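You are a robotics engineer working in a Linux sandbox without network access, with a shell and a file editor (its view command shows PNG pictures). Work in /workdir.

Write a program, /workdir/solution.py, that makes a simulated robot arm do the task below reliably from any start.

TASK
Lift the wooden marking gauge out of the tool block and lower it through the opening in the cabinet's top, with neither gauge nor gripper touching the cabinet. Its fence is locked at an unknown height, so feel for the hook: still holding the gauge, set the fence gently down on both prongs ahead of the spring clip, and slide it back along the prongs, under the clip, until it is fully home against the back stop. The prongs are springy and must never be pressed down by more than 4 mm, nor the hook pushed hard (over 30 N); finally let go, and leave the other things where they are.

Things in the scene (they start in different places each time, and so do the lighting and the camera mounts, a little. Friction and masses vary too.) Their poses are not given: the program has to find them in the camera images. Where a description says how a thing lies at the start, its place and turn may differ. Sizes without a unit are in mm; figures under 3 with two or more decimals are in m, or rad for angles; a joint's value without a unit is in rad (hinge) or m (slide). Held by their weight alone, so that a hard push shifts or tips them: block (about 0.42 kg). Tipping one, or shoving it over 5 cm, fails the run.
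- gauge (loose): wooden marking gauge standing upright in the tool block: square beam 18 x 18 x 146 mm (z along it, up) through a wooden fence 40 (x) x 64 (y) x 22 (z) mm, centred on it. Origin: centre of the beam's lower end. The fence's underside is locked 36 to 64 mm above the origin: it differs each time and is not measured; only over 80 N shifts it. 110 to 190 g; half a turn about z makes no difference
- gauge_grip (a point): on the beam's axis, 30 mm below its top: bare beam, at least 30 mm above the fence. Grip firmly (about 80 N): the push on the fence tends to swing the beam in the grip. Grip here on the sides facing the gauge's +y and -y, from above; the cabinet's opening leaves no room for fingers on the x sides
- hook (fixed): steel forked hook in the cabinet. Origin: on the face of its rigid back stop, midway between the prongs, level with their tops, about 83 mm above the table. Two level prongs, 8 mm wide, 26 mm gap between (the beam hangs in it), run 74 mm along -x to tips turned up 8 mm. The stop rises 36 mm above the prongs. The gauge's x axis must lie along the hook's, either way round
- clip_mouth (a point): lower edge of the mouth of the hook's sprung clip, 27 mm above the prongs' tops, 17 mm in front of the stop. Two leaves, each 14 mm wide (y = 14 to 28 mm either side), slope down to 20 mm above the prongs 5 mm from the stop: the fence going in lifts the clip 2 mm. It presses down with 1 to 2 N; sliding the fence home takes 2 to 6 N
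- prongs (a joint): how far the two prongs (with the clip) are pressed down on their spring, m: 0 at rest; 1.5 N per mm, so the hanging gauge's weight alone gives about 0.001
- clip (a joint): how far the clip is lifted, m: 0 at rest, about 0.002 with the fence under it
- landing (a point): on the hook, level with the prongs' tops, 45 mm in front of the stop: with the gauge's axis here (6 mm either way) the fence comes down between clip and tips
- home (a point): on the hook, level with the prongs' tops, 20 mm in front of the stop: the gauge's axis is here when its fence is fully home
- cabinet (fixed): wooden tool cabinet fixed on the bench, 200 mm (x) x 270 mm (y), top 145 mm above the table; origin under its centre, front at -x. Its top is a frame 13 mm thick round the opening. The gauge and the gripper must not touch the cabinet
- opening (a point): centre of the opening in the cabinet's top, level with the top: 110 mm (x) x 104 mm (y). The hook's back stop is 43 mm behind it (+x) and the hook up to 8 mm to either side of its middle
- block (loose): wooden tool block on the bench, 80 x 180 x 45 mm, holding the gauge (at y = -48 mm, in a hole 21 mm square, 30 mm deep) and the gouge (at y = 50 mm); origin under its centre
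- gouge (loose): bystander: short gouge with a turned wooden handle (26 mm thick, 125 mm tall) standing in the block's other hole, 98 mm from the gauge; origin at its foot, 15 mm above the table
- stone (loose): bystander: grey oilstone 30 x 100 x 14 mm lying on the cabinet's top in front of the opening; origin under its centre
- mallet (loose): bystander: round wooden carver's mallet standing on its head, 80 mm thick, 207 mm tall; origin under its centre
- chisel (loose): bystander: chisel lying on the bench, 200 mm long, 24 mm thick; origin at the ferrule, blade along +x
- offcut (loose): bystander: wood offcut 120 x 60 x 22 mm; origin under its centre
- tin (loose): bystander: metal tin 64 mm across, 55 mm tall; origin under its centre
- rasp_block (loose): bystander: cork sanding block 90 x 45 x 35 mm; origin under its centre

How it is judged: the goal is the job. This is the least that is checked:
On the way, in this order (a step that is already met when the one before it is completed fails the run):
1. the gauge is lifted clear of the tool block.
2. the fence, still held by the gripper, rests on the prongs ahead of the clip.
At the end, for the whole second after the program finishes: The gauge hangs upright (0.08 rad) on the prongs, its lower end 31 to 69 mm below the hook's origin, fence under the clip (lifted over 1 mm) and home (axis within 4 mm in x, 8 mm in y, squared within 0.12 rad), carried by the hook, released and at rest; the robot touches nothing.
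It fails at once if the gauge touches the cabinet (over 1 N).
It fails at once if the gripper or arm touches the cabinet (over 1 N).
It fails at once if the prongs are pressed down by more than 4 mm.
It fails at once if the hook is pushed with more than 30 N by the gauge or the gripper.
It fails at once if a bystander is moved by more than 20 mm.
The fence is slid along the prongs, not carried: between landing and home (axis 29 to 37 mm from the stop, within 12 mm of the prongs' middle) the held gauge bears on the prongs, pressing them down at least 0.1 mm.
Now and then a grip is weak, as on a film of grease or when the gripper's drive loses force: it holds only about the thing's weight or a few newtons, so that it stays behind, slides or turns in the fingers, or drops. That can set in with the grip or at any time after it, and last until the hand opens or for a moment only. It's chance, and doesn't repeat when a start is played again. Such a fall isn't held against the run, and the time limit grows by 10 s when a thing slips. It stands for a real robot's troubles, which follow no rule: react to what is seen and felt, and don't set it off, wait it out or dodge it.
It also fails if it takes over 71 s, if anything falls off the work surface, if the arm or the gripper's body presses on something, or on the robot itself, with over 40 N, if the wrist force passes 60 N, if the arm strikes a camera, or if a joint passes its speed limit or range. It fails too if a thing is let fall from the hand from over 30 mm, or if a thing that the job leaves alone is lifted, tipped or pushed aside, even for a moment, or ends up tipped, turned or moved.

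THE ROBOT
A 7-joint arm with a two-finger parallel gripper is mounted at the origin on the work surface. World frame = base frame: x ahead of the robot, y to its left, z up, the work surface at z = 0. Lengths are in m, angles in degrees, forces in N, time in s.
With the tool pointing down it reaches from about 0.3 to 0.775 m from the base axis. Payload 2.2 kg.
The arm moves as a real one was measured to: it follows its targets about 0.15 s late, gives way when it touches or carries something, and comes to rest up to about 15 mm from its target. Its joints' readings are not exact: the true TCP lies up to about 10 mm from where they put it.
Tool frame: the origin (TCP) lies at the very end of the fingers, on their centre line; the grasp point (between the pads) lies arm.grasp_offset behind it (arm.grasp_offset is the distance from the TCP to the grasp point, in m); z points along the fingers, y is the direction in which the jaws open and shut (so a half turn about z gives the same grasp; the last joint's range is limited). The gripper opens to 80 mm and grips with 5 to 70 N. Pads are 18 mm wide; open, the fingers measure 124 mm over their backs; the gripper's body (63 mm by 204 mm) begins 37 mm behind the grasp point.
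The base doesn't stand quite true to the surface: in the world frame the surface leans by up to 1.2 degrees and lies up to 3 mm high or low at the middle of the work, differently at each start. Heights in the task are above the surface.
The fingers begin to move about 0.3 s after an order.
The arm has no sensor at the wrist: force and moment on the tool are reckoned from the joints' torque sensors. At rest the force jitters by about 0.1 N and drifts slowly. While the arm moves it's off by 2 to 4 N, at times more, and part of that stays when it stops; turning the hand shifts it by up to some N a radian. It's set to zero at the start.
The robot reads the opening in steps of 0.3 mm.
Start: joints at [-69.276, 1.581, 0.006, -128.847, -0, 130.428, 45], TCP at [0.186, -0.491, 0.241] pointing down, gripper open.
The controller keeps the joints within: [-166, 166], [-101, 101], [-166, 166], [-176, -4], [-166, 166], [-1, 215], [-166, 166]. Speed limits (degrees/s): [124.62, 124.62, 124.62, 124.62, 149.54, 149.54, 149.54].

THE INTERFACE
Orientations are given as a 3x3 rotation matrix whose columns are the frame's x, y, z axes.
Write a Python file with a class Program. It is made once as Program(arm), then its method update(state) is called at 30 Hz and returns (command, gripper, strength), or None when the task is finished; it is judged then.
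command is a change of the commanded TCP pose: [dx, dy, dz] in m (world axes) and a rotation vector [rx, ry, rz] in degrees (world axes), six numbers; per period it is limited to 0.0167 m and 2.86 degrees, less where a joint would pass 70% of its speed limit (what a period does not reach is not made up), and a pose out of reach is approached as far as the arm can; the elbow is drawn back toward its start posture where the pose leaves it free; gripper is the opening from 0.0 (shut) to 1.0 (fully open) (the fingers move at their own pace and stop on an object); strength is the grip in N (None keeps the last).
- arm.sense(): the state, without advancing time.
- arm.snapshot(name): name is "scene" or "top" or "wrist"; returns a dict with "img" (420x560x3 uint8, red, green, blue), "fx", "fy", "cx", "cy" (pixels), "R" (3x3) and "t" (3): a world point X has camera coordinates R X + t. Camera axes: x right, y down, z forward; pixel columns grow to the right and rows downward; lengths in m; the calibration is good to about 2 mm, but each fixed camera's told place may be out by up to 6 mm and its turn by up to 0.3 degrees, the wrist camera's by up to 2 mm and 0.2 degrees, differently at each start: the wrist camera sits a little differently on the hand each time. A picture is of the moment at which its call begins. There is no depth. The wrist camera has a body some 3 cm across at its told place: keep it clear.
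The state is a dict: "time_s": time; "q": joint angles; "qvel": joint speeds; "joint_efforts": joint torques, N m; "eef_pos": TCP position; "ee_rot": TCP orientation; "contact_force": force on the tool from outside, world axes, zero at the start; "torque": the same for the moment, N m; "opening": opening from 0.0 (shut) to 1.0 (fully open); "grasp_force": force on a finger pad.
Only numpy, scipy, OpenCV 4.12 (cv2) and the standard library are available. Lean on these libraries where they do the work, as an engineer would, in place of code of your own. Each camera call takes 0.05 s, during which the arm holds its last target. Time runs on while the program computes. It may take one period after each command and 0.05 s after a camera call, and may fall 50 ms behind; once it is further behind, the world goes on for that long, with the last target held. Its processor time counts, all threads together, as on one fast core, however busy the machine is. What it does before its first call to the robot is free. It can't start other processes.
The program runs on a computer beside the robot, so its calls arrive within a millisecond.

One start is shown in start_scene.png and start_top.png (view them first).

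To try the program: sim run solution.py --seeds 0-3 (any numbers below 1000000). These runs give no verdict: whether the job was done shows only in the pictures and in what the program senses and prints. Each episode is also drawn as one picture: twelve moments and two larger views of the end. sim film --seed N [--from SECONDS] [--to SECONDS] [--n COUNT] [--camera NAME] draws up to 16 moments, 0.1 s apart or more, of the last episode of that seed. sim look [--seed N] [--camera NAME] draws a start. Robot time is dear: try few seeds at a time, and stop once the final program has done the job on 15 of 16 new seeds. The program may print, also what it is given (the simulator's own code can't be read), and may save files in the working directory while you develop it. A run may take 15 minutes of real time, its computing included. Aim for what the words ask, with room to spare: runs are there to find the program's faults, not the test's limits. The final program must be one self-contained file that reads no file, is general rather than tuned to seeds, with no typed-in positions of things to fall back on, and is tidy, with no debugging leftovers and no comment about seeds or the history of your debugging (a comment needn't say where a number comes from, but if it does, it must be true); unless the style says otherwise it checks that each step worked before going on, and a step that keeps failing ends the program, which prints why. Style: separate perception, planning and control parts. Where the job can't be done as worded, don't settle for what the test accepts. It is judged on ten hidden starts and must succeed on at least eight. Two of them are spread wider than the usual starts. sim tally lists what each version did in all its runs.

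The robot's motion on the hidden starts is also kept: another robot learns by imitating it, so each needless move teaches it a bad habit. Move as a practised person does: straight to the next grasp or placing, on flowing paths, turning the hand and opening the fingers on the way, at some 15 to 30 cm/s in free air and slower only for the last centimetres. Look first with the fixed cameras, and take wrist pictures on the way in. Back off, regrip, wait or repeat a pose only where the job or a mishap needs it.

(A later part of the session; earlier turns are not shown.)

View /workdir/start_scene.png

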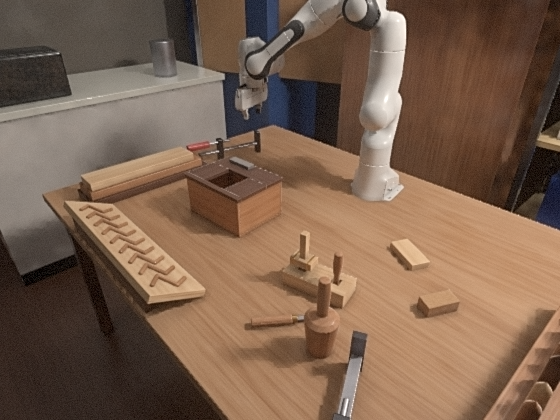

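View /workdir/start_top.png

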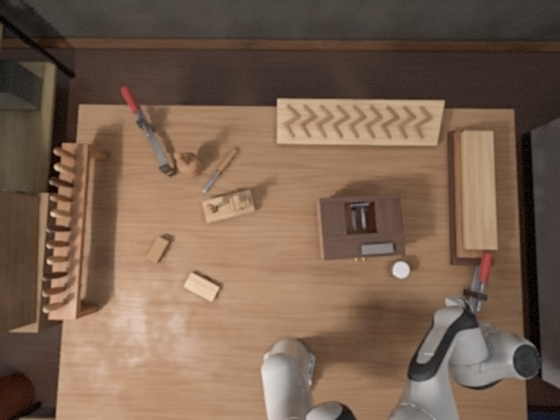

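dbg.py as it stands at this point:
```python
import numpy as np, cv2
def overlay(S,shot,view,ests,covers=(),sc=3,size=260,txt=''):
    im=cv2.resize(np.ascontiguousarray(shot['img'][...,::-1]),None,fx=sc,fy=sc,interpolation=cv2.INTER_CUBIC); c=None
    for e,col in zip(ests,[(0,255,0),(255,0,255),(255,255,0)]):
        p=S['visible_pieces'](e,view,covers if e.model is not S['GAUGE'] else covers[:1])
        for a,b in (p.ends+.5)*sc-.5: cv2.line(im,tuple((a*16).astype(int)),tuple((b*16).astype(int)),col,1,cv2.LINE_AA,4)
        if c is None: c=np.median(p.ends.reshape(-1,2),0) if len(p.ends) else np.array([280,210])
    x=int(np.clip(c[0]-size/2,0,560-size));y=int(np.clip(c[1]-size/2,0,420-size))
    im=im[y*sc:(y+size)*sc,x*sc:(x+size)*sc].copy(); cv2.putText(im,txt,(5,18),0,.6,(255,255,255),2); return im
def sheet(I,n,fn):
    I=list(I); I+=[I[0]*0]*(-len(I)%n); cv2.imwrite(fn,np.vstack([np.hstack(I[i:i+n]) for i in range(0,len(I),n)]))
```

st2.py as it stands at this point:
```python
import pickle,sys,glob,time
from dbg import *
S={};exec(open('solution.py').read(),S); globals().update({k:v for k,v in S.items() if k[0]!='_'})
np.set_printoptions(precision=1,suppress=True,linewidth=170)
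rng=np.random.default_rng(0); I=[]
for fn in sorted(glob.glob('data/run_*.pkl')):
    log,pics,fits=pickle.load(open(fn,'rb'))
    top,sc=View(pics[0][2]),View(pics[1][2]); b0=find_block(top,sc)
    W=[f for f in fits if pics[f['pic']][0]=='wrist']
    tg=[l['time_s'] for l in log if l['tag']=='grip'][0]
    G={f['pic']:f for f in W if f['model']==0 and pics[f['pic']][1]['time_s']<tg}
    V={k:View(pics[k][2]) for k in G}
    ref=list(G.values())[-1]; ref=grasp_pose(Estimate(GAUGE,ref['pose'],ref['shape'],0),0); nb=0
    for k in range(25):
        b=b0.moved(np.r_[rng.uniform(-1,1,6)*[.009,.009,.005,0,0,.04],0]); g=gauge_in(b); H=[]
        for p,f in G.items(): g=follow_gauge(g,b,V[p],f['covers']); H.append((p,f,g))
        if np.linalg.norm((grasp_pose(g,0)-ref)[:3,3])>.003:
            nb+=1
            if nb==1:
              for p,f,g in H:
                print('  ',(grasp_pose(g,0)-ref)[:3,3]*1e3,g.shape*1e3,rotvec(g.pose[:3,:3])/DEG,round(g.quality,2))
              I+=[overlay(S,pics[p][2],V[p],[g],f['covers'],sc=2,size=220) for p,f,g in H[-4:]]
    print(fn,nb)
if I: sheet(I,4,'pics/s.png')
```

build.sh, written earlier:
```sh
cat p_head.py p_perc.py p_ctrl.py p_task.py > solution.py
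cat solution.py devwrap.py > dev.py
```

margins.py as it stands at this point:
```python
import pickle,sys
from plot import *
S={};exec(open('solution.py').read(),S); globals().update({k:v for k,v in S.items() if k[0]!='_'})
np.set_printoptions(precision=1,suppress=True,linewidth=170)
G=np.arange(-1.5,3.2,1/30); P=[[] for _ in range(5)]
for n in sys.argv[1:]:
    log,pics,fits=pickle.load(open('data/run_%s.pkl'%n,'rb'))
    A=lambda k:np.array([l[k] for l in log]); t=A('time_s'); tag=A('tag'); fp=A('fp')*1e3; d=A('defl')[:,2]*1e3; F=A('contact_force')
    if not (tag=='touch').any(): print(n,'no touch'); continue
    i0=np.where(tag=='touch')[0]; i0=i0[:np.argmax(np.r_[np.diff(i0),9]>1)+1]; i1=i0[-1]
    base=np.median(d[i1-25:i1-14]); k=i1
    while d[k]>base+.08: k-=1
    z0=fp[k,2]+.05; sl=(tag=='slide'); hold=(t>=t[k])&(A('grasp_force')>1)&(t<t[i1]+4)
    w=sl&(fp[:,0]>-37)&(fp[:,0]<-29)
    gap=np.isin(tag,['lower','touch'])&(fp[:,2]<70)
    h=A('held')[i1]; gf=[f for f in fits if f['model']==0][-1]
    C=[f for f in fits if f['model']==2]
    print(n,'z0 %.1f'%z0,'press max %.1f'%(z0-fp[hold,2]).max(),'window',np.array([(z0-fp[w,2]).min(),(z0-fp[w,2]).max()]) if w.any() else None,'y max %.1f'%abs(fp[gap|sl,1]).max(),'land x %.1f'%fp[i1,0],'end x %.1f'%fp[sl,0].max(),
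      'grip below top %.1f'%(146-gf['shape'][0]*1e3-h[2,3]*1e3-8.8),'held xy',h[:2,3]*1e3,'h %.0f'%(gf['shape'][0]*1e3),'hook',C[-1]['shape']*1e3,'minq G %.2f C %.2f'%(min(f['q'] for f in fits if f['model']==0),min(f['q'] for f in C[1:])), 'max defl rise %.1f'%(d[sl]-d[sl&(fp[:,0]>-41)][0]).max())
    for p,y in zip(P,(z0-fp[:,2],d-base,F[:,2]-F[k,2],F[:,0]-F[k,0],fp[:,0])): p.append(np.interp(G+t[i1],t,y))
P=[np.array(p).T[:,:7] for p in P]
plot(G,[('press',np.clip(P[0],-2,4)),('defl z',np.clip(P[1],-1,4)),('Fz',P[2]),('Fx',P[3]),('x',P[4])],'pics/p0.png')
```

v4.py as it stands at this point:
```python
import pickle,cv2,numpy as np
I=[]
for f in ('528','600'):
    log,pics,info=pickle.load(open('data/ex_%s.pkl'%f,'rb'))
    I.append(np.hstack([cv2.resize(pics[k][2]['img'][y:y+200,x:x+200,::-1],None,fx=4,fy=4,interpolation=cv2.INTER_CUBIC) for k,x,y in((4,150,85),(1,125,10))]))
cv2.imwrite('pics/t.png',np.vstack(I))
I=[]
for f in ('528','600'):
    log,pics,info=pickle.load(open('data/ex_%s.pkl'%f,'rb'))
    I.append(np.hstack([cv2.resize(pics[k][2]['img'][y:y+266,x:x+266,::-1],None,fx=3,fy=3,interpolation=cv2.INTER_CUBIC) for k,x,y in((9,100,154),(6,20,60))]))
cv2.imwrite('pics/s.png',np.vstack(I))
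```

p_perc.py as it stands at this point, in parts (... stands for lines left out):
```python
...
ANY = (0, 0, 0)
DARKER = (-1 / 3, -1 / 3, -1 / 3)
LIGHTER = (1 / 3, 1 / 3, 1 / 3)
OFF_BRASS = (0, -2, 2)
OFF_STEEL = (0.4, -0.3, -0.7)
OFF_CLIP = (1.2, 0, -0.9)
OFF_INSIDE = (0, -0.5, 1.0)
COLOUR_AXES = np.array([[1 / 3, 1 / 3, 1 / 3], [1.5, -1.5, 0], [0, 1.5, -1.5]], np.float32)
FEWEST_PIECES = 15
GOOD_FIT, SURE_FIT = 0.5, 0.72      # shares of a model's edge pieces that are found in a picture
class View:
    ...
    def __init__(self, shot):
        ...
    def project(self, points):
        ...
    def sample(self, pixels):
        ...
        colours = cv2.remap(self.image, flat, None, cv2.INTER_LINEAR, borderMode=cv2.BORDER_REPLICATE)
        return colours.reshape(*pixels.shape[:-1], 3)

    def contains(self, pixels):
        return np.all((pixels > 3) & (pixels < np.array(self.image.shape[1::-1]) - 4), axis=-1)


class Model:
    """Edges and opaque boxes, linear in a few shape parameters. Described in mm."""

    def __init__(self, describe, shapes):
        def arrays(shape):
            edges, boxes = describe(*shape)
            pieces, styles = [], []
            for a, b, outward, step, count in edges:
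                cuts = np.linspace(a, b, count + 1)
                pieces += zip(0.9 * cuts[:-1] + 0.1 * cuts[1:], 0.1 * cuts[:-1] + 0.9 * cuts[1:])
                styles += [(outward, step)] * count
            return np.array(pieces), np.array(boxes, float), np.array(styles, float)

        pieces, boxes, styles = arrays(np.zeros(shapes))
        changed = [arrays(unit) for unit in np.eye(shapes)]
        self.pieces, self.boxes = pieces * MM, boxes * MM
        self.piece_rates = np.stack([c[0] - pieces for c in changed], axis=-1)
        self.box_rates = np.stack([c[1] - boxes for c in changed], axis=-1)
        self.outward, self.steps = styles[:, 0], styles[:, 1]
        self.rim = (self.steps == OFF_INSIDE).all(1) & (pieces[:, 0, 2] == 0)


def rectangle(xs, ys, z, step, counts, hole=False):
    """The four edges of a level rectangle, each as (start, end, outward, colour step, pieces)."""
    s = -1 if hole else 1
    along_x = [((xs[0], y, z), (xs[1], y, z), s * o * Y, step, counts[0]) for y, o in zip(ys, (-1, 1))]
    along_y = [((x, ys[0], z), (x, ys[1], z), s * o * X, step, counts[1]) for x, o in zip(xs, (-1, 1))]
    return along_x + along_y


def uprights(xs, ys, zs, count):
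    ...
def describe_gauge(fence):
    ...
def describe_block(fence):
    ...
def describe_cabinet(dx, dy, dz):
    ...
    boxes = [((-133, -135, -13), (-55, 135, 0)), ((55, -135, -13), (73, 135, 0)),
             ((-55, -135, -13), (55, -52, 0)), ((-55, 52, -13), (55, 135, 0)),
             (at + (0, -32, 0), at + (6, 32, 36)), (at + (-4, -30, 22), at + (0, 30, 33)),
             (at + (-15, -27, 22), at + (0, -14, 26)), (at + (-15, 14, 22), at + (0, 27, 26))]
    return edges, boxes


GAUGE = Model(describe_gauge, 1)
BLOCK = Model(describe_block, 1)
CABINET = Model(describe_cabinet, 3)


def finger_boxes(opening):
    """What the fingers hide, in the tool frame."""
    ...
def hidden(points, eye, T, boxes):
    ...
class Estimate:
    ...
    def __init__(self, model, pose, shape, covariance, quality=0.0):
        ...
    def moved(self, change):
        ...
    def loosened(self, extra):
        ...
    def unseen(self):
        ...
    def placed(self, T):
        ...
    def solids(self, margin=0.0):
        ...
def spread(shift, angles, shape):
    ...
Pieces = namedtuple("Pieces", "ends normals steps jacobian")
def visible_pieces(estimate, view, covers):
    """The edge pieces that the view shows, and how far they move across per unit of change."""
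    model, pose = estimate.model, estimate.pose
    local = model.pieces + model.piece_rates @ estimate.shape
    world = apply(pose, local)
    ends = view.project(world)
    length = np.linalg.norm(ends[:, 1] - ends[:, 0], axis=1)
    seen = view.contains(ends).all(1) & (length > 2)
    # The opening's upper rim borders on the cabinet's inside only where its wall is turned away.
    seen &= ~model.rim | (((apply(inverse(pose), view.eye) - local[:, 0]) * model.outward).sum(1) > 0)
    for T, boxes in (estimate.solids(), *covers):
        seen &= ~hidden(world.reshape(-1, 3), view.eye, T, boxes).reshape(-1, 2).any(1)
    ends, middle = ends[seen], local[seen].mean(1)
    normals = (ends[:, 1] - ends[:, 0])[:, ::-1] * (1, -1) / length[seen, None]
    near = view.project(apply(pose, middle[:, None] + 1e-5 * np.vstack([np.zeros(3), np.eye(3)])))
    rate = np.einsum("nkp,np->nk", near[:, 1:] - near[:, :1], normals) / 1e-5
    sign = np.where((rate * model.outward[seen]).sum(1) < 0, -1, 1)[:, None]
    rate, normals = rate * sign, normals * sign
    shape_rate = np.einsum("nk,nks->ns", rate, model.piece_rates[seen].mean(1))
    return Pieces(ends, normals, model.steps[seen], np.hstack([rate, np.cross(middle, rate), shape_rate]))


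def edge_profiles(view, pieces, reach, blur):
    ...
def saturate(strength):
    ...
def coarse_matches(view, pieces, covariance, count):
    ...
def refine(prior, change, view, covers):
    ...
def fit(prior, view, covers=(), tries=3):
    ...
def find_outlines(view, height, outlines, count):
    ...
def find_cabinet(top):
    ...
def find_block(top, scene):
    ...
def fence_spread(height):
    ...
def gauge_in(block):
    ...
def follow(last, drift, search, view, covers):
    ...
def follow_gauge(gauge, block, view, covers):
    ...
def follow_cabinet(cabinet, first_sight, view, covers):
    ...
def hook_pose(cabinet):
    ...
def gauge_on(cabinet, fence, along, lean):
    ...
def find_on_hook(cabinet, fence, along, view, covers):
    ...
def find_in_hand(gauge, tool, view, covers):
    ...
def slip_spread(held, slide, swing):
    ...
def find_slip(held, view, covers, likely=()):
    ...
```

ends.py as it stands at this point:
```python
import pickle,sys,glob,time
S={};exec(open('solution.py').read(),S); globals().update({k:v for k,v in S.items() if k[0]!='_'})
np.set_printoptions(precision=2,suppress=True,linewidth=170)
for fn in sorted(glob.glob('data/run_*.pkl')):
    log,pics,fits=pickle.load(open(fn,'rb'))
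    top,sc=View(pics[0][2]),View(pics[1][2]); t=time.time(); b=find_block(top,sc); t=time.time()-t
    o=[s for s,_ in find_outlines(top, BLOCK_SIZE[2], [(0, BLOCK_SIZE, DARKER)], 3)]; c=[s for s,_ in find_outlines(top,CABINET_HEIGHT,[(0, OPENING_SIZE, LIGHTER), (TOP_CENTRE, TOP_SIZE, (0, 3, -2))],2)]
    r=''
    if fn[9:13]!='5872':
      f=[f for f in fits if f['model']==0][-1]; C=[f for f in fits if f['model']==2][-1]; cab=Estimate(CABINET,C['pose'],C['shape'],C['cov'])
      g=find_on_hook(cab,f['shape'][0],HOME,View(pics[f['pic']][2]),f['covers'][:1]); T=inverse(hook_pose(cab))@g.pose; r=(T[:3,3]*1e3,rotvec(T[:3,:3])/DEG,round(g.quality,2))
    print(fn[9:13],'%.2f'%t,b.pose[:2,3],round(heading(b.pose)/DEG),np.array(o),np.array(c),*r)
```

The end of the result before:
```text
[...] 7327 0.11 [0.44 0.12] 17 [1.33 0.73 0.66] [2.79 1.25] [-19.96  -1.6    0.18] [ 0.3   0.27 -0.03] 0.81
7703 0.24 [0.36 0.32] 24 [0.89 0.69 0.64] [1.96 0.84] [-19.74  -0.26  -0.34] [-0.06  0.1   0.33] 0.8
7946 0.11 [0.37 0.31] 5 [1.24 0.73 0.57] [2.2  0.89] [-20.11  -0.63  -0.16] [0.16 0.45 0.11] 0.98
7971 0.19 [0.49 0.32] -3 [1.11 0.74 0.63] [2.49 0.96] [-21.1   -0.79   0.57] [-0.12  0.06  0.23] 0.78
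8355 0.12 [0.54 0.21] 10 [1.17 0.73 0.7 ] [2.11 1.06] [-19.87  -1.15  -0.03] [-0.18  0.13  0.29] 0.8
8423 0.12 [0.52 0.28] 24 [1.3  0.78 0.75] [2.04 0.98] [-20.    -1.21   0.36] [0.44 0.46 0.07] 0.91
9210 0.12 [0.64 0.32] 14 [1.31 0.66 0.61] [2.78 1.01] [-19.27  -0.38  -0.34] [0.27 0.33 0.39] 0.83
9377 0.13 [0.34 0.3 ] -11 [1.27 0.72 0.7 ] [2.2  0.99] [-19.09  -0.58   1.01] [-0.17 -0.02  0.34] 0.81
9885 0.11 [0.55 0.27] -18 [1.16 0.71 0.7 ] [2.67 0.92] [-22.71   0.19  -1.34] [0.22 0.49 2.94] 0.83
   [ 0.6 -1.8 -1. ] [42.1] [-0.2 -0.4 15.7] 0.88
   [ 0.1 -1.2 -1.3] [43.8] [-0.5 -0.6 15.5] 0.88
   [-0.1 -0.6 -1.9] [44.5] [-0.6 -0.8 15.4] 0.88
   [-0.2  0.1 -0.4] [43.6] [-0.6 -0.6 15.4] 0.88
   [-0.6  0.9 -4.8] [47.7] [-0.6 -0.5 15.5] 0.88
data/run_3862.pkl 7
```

```bash
cd /workdir; cp pics/s.png pics/s1.png; cat > v7.py <<'E'
import pickle
from dbg import *
S={};exec(open('solution.py').read(),S); globals().update({k:v for k,v in S.items() if k[0]!='_'})
I=[]
for n in ('1704','9885','3875'):
    log,pics,fits=pickle.load(open('data/run_%s.pkl'%n,'rb'))
    f=[f for f in fits if f['model']==0][-1]; C=[f for f in fits if f['model']==2][-1]; cab=Estimate(CABINET,C['pose'],C['shape'],C['cov']); sh=pics[f['pic']][2]; v=View(sh)
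    g=find_on_hook(cab,f['shape'][0],HOME,v,f['covers'][:1]); g0=gauge_on(cab,f['shape'][0],HOME,.5)
    I+=[overlay(S,sh,v,[g],[cab.solids(.001)],sc=4,size=150),overlay(S,sh,v,[g0,cab],[cab.solids(.001)],sc=4,size=150)]
    print(fit(g0,v,[cab.solids(.001)],0).quality,g.quality)
sheet(I[0::2]+I[1::2],3,'pics/t.png')
E
python3 v7.py
```

View /workdir/pics/t.png

View /workdir/pics/s1.png

```text
0.6481481481481481 0.8490566037735849
0.7222222222222222 0.8301886792452831
0.7592592592592593 0.84
```

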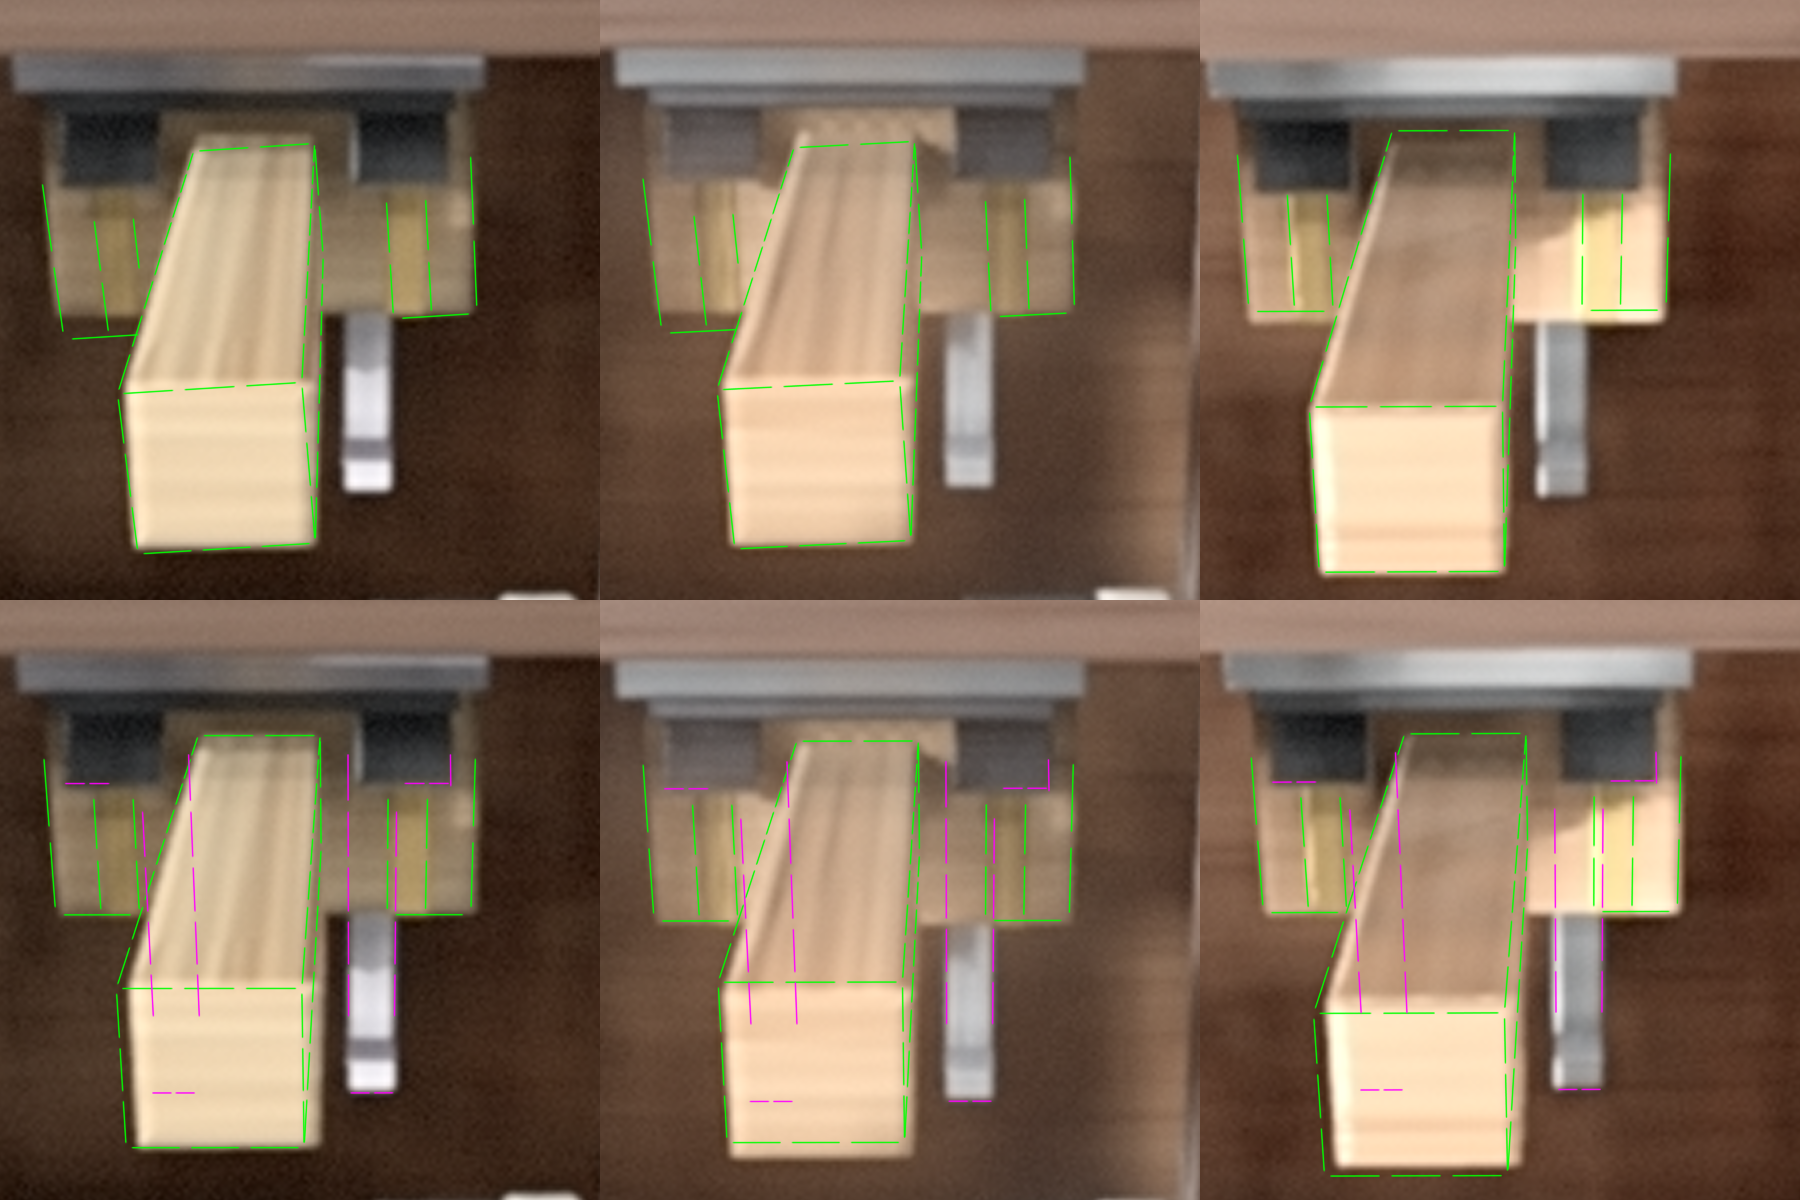

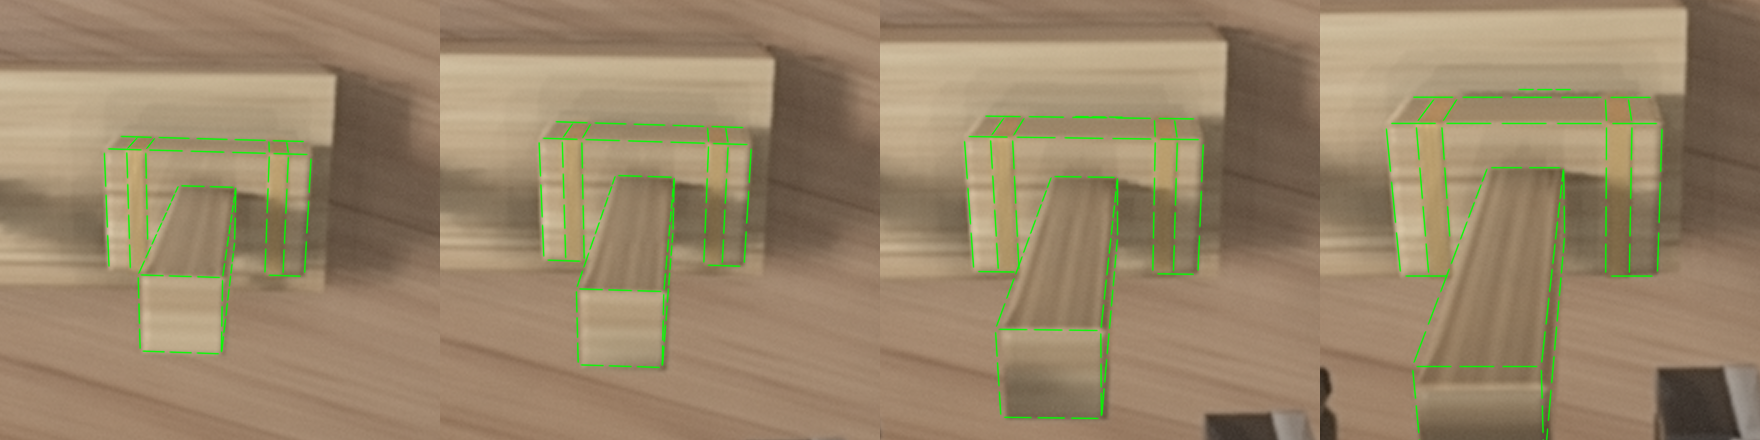

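```bash
cd /workdir; python3 - <<'E'
def sub(s,a,b):
    assert a in s,a
    return s.replace(a,b)
s=open('p_perc.py').read()
s=sub(s,'''class Model:''','''# An edge has a colour step going `outward`. On a box, `outward` and `beside` are its two faces' normals.
Edge = namedtuple("Edge", "start end outward step count beside", defaults=[(0, 0, 0)])


class Model:''')
s=sub(s,'''            for a, b, outward, step, count in edges:
                cuts = np.linspace(a, b, count + 1)''','''            for edge in edges:
                cuts = np.linspace(edge.start, edge.end, edge.count + 1)''')
s=sub(s,"[(outward, step)] * count","[(edge.outward, edge.beside, edge.step)] * edge.count")
s=sub(s,"self.outward, self.steps = styles[:, 0], styles[:, 1]","self.outward, self.beside, self.steps = styles.transpose(1, 0, 2)")
a=s.index('def rectangle');b=s.index('GAUGE = Model')
s=s[:a]+'''def rectangle(xs, ys, z, counts, step=ANY, face=(0, 0, 0)):
    """The four edges of a level rectangle, which may be a box's face."""
    return ([Edge((xs[0], y, z), (xs[1], y, z), s * Y, step, counts[0], face) for y, s in zip(ys, (-1, 1))]
            + [Edge((x, ys[0], z), (x, ys[1], z), s * X, step, counts[1], face) for x, s in zip(xs, (-1, 1))])


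def uprights(xs, ys, zs, count):
    return [Edge((x, y, zs[0]), (x, y, zs[1]), sx * X, ANY, count, sy * Y)
            for (x, sx), (y, sy) in product(zip(xs, (-1, 1)), zip(ys, (-1, 1)))]


def describe_gauge(fence):
    """Origin: middle of the fence's underside, which lies `fence` above the lower end."""
    top, beam = 146 - fence, (-9, 9)
    edges = (rectangle((-20, 20), (-32, 32), 22, (3, 5), face=Z)
             + rectangle((-20, 20), (-32, 32), 0, (3, 5), face=-Z)
             + rectangle(beam, beam, top, (3, 3), face=Z)
             + rectangle(beam, beam, 22, (2, 2), face=Z)
             + rectangle(beam, beam, -fence, (3, 3), face=-Z)
             + uprights(beam, beam, (22, top), 8)
             + uprights(beam, beam, (-fence, 0), 4))
    for side, (y, outward) in product((-1, 1), ((19, -Y), (25, Y))):
        edges.append(Edge((-20, side * y, 22), (20, side * y, 22), side * outward, OFF_BRASS, 4))
        edges += [Edge((x, side * y, 0), (x, side * y, 22), side * outward, OFF_BRASS, 1) for x in (-20, 20)]
    return edges, [((-20, -32, 0), (20, 32, 22)), ((-9, -9, -fence), (9, 9, top))]


def describe_block(fence):
    """The block with the gauge's upper part and the gouge standing in it."""
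    edges = (rectangle((-40, 40), (-90, 90), 45, (3, 7))
             + rectangle((-40, 40), (-90, 90), 0, (2, 3))
             + rectangle((-10.5, 10.5), (39.5, 60.5), 45, (1, 1), LIGHTER)
             + rectangle((-9, 9), (-57, -39), 161, (1, 1))
             + uprights((-9, 9), (-57, -39), (101, 161), 2)
             + uprights((-40, 40), (-90, 90), (0, 45), 1))
    boxes = [((-40, -90, 0), (40, 90, 45)), ((-9, -57, 15), (9, -39, 161)),
             ((-20, -80, 15 + fence), (20, -16, 37 + fence)), ((-11, 39, 70), (11, 61, 140))]
    return edges, boxes


def describe_cabinet(dx, dy, dz):
    """Origin: centre of the opening. The hook is shifted by (dx, dy, dz) from its usual place."""
    hook = [Edge((0, -32, 36), (0, 32, 36), -X, DARKER, 5)]                         # the stop's top
    for s in (-1, 1):
        hook += [Edge((0, s * 32, 36), (6, s * 32, 36), s * Y, OFF_STEEL, 1),
                 Edge((-20, s * 13, 0), (-70, s * 13, 0), -s * Y, OFF_STEEL, 5),    # a prong
                 Edge((-20, s * 21, 0), (-70, s * 21, 0), s * Y, OFF_STEEL, 5),
                 Edge((-79.5, s * 13, 8), (-79.5, s * 21, 8), -X, OFF_STEEL, 2),
                 Edge((-16, s * 21, 28), (-16, s * 28, 28), -X, OFF_CLIP, 2),       # a leaf of the clip
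                 Edge((-17, s * 28, 28), (-7, s * 28, 22), s * Y, OFF_CLIP, 2)]
    at = HOOK_PLACE / MM + (dx, dy, dz)
    edges = ([edge._replace(start=at + edge.start, end=at + edge.end) for edge in hook]
             + rectangle((-55, 55), (-52, 52), 0, (6, 6), OFF_INSIDE)
             + rectangle((-55, 55), (-52, 52), -13, (6, 6), OFF_INSIDE)
             + rectangle((-133.5, 74.5), (-135, 135), 0, (4, 6)))
    boxes = [((-133, -135, -13), (-55, 135, 0)), ((55, -135, -13), (73, 135, 0)),
             ((-55, -135, -13), (55, -52, 0)), ((-55, 52, -13), (55, 135, 0)),
             (at + (0, -32, 0), at + (6, 32, 36)), (at + (-4, -30, 22), at + (0, 30, 33)),
             (at + (-15, -27, 22), at + (0, -14, 26)), (at + (-15, 14, 22), at + (0, 27, 26))]
    return edges, boxes


'''+s[b:]
a=s.index("    # The opening's upper rim");b=s.index("    for T, boxes in (estimate.solids()")
s=s[:a]+'''    to_eye = apply(inverse(pose), view.eye) - local[:, 0]
    to_eye /= np.linalg.norm(to_eye, axis=1, keepdims=True)
    facing = (to_eye * model.outward).sum(1)
    # The opening's upper rim borders on the cabinet's inside only where its wall is turned away.
    seen &= ~model.rim | (facing > 0)
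    # A crease beside a face that is seen almost edge-on cannot be told from that face's outline.
    narrowest = np.minimum(facing, (to_eye * model.beside).sum(1))
    seen &= (narrowest <= 0) | (narrowest > 0.14)
'''+s[b:]
open('p_perc.py','w').write(s)
E
sh build.sh; python3 ends.py; python3 st2.py | grep -v ' 0$'; python3 stress.py | cut -c1-52
```

```text
0637 0.13 [0.55 0.18] -3 [1.32 0.71 0.68] [2.67 0.93] [-19.12  -0.43  -0.65] [0.42 0.52 0.36] 0.88
0916 0.12 [0.46 0.29] 13 [1.31 0.69 0.65] [2.33 1.11] [-19.55  -1.11  -0.16] [-0.    0.12  0.36] 0.85
1414 0.12 [0.51 0.24] 13 [1.39 0.81 0.78] [2.56 1.05] [-19.25  -0.63   0.02] [0.21 0.41 0.43] 0.93
1457 0.12 [0.45 0.17] -12 [1.41 0.76 0.68] [2.74 1.03] [-18.95  -0.8   -0.4 ] [0.23 0.32 0.26] 0.85
1517 0.12 [0.44 0.15] -16 [1.39 0.72 0.69] [2.58 1.06] [-19.28  -0.72   0.25] [0.05 0.6  0.55] 0.9
1704 0.12 [0.5  0.21] 24 [1.4  0.72 0.62] [2.32 0.9 ] [-19.28  -0.74   0.54] [0.33 0.11 0.37] 0.83
2227 0.11 [0.4  0.33] 24 [1.15 0.75 0.64] [2.47 1.02] [-20.15  -0.94  -0.89] [0.26 0.25 0.19] 0.88
2663 0.13 [0.57 0.16] 15 [1.35 0.83 0.81] [2.64 1.15] [-19.93  -0.58  -0.92] [0.18 0.46 0.24] 0.88
3147 0.12 [0.42 0.18] -25 [1.44 0.71 0.68] [2.6  0.91] [-19.54  -0.14   0.21] [0.18 0.52 0.43] 0.9
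3266 0.12 [0.51 0.18] 19 [1.29 0.86 0.76] [2.5  1.52] [-19.53  -0.74   0.3 ] [0.21 0.12 0.19] 0.95
3862 0.18 [0.39 0.2 ] 17 [1.23 0.86 0.56] [2.77 1.71] [-19.84  -0.67   0.32] [0.21 0.26 0.35] 0.9
3875 0.18 [0.62 0.13] -25 [1.18 0.82 0.69] [2.73 1.25] [-19.87  -0.36  -0.99] [0.35 0.51 0.36] 0.88
3881 0.12 [0.5  0.13] 8 [1.44 0.76 0.59] [2.58 1.08] [-19.31  -1.57   0.76] [0.09 0.23 0.4 ] 0.9
5468 0.26 [0.44 0.29] -14 [0.86 0.77 0.67] [2.89 0.89] [-19.45  -0.52   0.06] [-0.12  0.14  0.34] 0.9
5630 0.25 [0.37 0.21] 26 [1.05 0.71 0.69] [2.17 0.89] [-19.68  -0.83   1.23] [0.09 0.15 0.29] 0.8
6964 0.11 [0.38 0.24] -21 [1.4  0.79 0.71] [2.82 1.04] [-19.37  -0.48   0.64] [-0.28  0.21  0.36] 0.85
7238 0.12 [0.4  0.24] 2 [1.2  0.67 0.55] [2.52 0.87] [-19.94  -0.16  -0.33] [0.26 0.32 0.22] 0.83
7327 0.11 [0.44 0.12] 17 [1.33 0.73 0.66] [2.79 1.25] [-20.12  -1.6   -0.14] [0.2  0.22 0.09] 1.0
7703 0.25 [0.36 0.32] 24 [0.89 0.69 0.64] [1.96 0.84] [-19.81  -0.31  -0.51] [-0.16  0.08  0.32] 0.83
7946 0.12 [0.37 0.31] 5 [1.24 0.73 0.57] [2.2  0.89] [-20.22  -0.66  -0.36] [0.04 0.42 0.16] 0.98
7971 0.19 [0.49 0.32] -2 [1.11 0.74 0.63] [2.49 0.96] [-21.18  -0.83   0.49] [-0.21  0.04  0.33] 0.83
8355 0.13 [0.54 0.21] 10 [1.17 0.73 0.7 ] [2.11 1.06] [-19.9   -1.25  -0.09] [-0.27  0.12  0.15] 1.0
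8423 0.12 [0.52 0.28] 24 [1.3  0.78 0.75] [2.04 0.98] [-20.26  -1.12  -0.26] [0.37 0.37 0.26] 0.98
9210 0.12 [0.64 0.32] 14 [1.31 0.66 0.61] [2.78 1.01] [-19.44  -0.4   -0.54] [0.18 0.33 0.4 ] 0.83
9377 0.12 [0.34 0.3 ] -11 [1.27 0.72 0.7 ] [2.2  0.99] [-19.13  -0.65   0.97] [-0.26 -0.02  0.33] 0.8
9885 0.12 [0.55 0.27] -18 [1.16 0.71 0.7 ] [2.67 0.92] [-20.3   -0.39  -0.06] [ 0.06 -0.22  0.09] 0.88
   [-25.3   9.  -10.2] [50.] [ 0.1 -0.  24.3] 0.0
   [-2.7 -2.7 -6.8] [56.2] [-1.  -0.3 25. ] 0.74
   [-3.8 -2.2 -7.7] [57.9] [-1.1 -0.3 25.1] 0.74
   [-4.4 -1.9 -5.6] [56.2] [-1.  -0.3 25.3] 0.74
   [-5.7 -1.7 -5.9] [55.8] [-1.1 -0.4 25.4] 0.74
data/run_5630.pkl 1
0637 G err 0.9 minq 0.83 unseen 0 h 38.1..38.4 (38.4
0916 G err 1.1 minq 0.84 unseen 0 h 60.5..61.1 (60.9
1414 G err 0.2 minq 0.91 unseen 0 h 59.6..59.7 (59.0
1457 G err 0.6 minq 0.82 unseen 0 h 51.3..51.4 (50.9
1517 G err 0.2 minq 0.88 unseen 0 h 38.8..39.1 (39.1
1704 G err 0.2 minq 0.91 unseen 0 h 44.0..44.0 (44.0
2227 G err 0.3 minq 0.80 unseen 1 h 60.1..60.5 (60.5
2663 G err 1.2 minq 0.88 unseen 0 h 43.9..44.2 (42.8
3147 G err 1.0 minq 0.91 unseen 0 h 44.4..44.4 (44.7
3266 G err 0.6 minq 0.86 unseen 0 h 53.9..54.1 (53.3
3862 G err 0.9 minq 0.89 unseen 0 h 44.0..44.3 (43.5
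3875 G err 0.1 minq 0.88 unseen 0 h 38.7..38.9 (39.0
3881 G err 0.4 minq 0.88 unseen 0 h 51.3..51.3 (50.5
5468 G err 0.6 minq 0.87 unseen 0 h 62.5..62.6 (62.3
5630 G err 0.2 minq 0.82 unseen 0 h 48.9..49.0 (48.8
6964 G err 0.7 minq 0.84 unseen 0 h 62.6..63.1 (63.1
7238 G err 0.3 minq 0.84 unseen 0 h 39.9..40.0 (39.8
7327 G err 1.3 minq 0.84 unseen 0 h 58.4..58.5 (58.2
7703 G err 1.3 minq 0.87 unseen 0 h 37.6..37.7 (38.5
7946 G err 0.3 minq 0.91 unseen 0 h 62.7..62.8 (62.2
7971 G err 1.8 minq 0.86 unseen 0 h 58.3..58.7 (59.5
8355 G err 0.7 minq 0.85 unseen 0 h 44.0..44.0 (44.4
8423 G err 0.4 minq 0.88 unseen 0 h 35.8..36.0 (36.0
9210 G err 0.3 minq 0.87 unseen 0 h 62.1..62.3 (61.9
9377 G err 0.3 minq 0.76 unseen 0 h 41.5..41.9 (42.8
9885 G err 2.0 minq 0.87 unseen 0 h 43.3..43.4 (44.9
```

```bash
cd /workdir; cat > sliptest.py <<'E'
import pickle,sys,glob
S={};exec(open('solution.py').read(),S); globals().update({k:v for k,v in S.items() if k[0]!='_'})
np.set_printoptions(precision=1,suppress=True,linewidth=170)
n=0;few=0
for fn in sorted(glob.glob('data/run_*.pkl')):
    log,pics,fits=pickle.load(open(fn,'rb')); t=np.array([l['time_s'] for l in log])
    C=[f for f in fits if f['model']==2][-1]; cab=Estimate(CABINET,C['pose'],C['shape'],C['cov']); done=set(); held=None
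    for f in fits:
        nm,st,sh=pics[f['pic']]
        if f['model'] or nm!='wrist' or f['pic'] in done: continue
        done.add(f['pic']); tool=frame(st['eef_pos'],st['ee_rot']); v=View(sh); cov=[(tool,finger_boxes(st['opening']*.08)),cab.solids(.0015)]
        if st['opening']>.27: held=None; g=Estimate(GAUGE,f['pose'],f['shape'],f['cov']); continue
        if held is None: held=find_in_hand(g,tool,v,cov); continue
        n+=1; few+=len(visible_pieces(held.placed(tool),v,cov).ends)<30
        m=find_slip(held.placed(tool),v,cov,[g.loosened(slip_spread(g,3,1))] if (tool@held.pose)[2,3]-g.pose[2,3]<.06 and abs(tool[1,3]-g.pose[1,3])<.05 else [])
        if m: h=m.placed(inverse(tool)); print(fn[9:13],st['time_s'],(h.pose-held.pose)[:3,3]*1e3,round(m.quality,2)); held=h
print(n,few)
E
python3 sliptest.py; sim run dev.py --seeds 100,200-206
```

```text
0916 9.5 [1.  0.5 1.1] 0.88
0916 9.7833 [0.7 0.  2.4] 0.84
0916 10.0667 [ 0.2  0.1 22.8] 0.94
0916 12.6167 [1.4 0.4 1.3] 0.9
5468 7.075 [ 0.4 -1.2 28. ] 0.8
5630 5.7 [-0.5 -0.2  6.5] 0.75
5630 6.0833 [-0.8 -1.4 22.9] 0.72
5630 6.4667 [ 5.4  2.4 -3.2] 0.71
5630 8.2833 [ -5.3  -1.2 -27.7] 0.8
7971 8.4917 [0.3 0.7 4.1] 0.78
8355 5.9417 [ 0.1 -0.3  8.3] 0.67
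8355 6.2917 [-0.8 -1.7 36.9] 0.79
8355 7.0417 [ 5.6 -1.1 42.3] 0.54
8355 9.1917 [ -4.7   3.6 -87.4] 0.62
556 73
seed 100: ran (17.88 s, 0.37 s of it while the program computed)
  peaks (forces smoothed over 0.04 s; joint_speed as a share of its limit): {'wrist_N': 4.35, 'joint_speed': 0.26}
  printed:
    final [-20.31  -1.39  -1.19] [-0.04  0.48 -0.26] 0.76 0.95
    The gauge hangs home on the hook after 16.5 s.
    log 5872
seed 200: ran (16.66 s, 0.28 s of it while the program computed)
  peaks (forces smoothed over 0.04 s; joint_speed as a share of its limit): {'wrist_N': 4.02, 'joint_speed': 0.28}
  printed:
    moved 7.5333 [-0.39 -1.02 66.59] [ 0.08 -0.75  0.09] 0.6491228070175439
    final [-19.95  -0.84  -0.02] [0.18 0.3  0.49] 0.85 0.93
    The gauge hangs home on the hook after 15.2 s.
    log 0645
seed 201: ran (17.25 s, 0.27 s of it while the program computed)
  peaks (forces smoothed over 0.04 s; joint_speed as a share of its limit): {'wrist_N': 4.48, 'joint_speed': 0.39}
  printed:
    final [-19.56  -0.6   -0.05] [0.28 0.48 0.56] 0.88 0.87
    The gauge hangs home on the hook after 15.8 s.
    log 8342
seed 202: ran (17.62 s, 0.38 s of it while the program computed)
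  peaks (forces smoothed over 0.04 s; joint_speed as a share of its limit): {'wrist_N': 3.61, 'joint_speed': 0.3}
  printed:
    final [-19.38  -0.38   0.45] [0.26 0.19 0.33] 0.88 0.96
    The gauge hangs home on the hook after 16.3 s.
    log 8760
seed 203: ran (17.71 s, 0.31 s of it while the program computed)
  peaks (forces smoothed over 0.04 s; joint_speed as a share of its limit): {'wrist_N': 4.02, 'joint_speed': 0.33}
  printed:
    final [-19.29  -2.12   0.08] [0.27 0.29 0.55] 0.88 0.97
    The gauge hangs home on the hook after 16.4 s.
    log 6814
seed 204: ran (17.32 s, 0.2 s of it while the program computed)
  peaks (forces smoothed over 0.04 s; joint_speed as a share of its limit): {'wrist_N': 4.22, 'joint_speed': 0.28}
  printed:
    final [-19.22  -0.86   0.43] [0.01 0.49 0.47] 0.85 0.87
    The gauge hangs home on the hook after 16.0 s.
    log 9506
seed 205: ran (17.44 s, 0.28 s of it while the program computed)
  peaks (forces smoothed over 0.04 s; joint_speed as a share of its limit): {'wrist_N': 3.83, 'joint_speed': 0.26}
  printed:
    final [-19.28  -0.65   0.53] [0.16 0.33 0.37] 0.8 0.92
    The gauge hangs home on the hook after 16.1 s.
    log 4183
seed 206: ran (17.42 s, 0.22 s of it while the program computed)
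  peaks (forces smoothed over 0.04 s; joint_speed as a share of its limit): {'wrist_N': 4.78, 'joint_speed': 0.33}
  printed:
    final [-21.24  -1.13  -0.82] [-0.06  0.37 -0.19] 0.83 0.95
    The gauge hangs home on the hook after 16.1 s.
    log 4399
seed 100 drawn, picture: /workdir/pics/film_50_100.png
seed 200 drawn, picture: /workdir/pics/film_50_200.png
seed 201 drawn, picture: /workdir/pics/film_50_201.png
seed 202 drawn, picture: /workdir/pics/film_50_202.png
seed 203 drawn, picture: /workdir/pics/film_50_203.png
seed 204 drawn, picture: /workdir/pics/film_50_204.png
seed 205 drawn, picture: /workdir/pics/film_50_205.png
seed 206 drawn, picture: /workdir/pics/film_50_206.png
8 run
```

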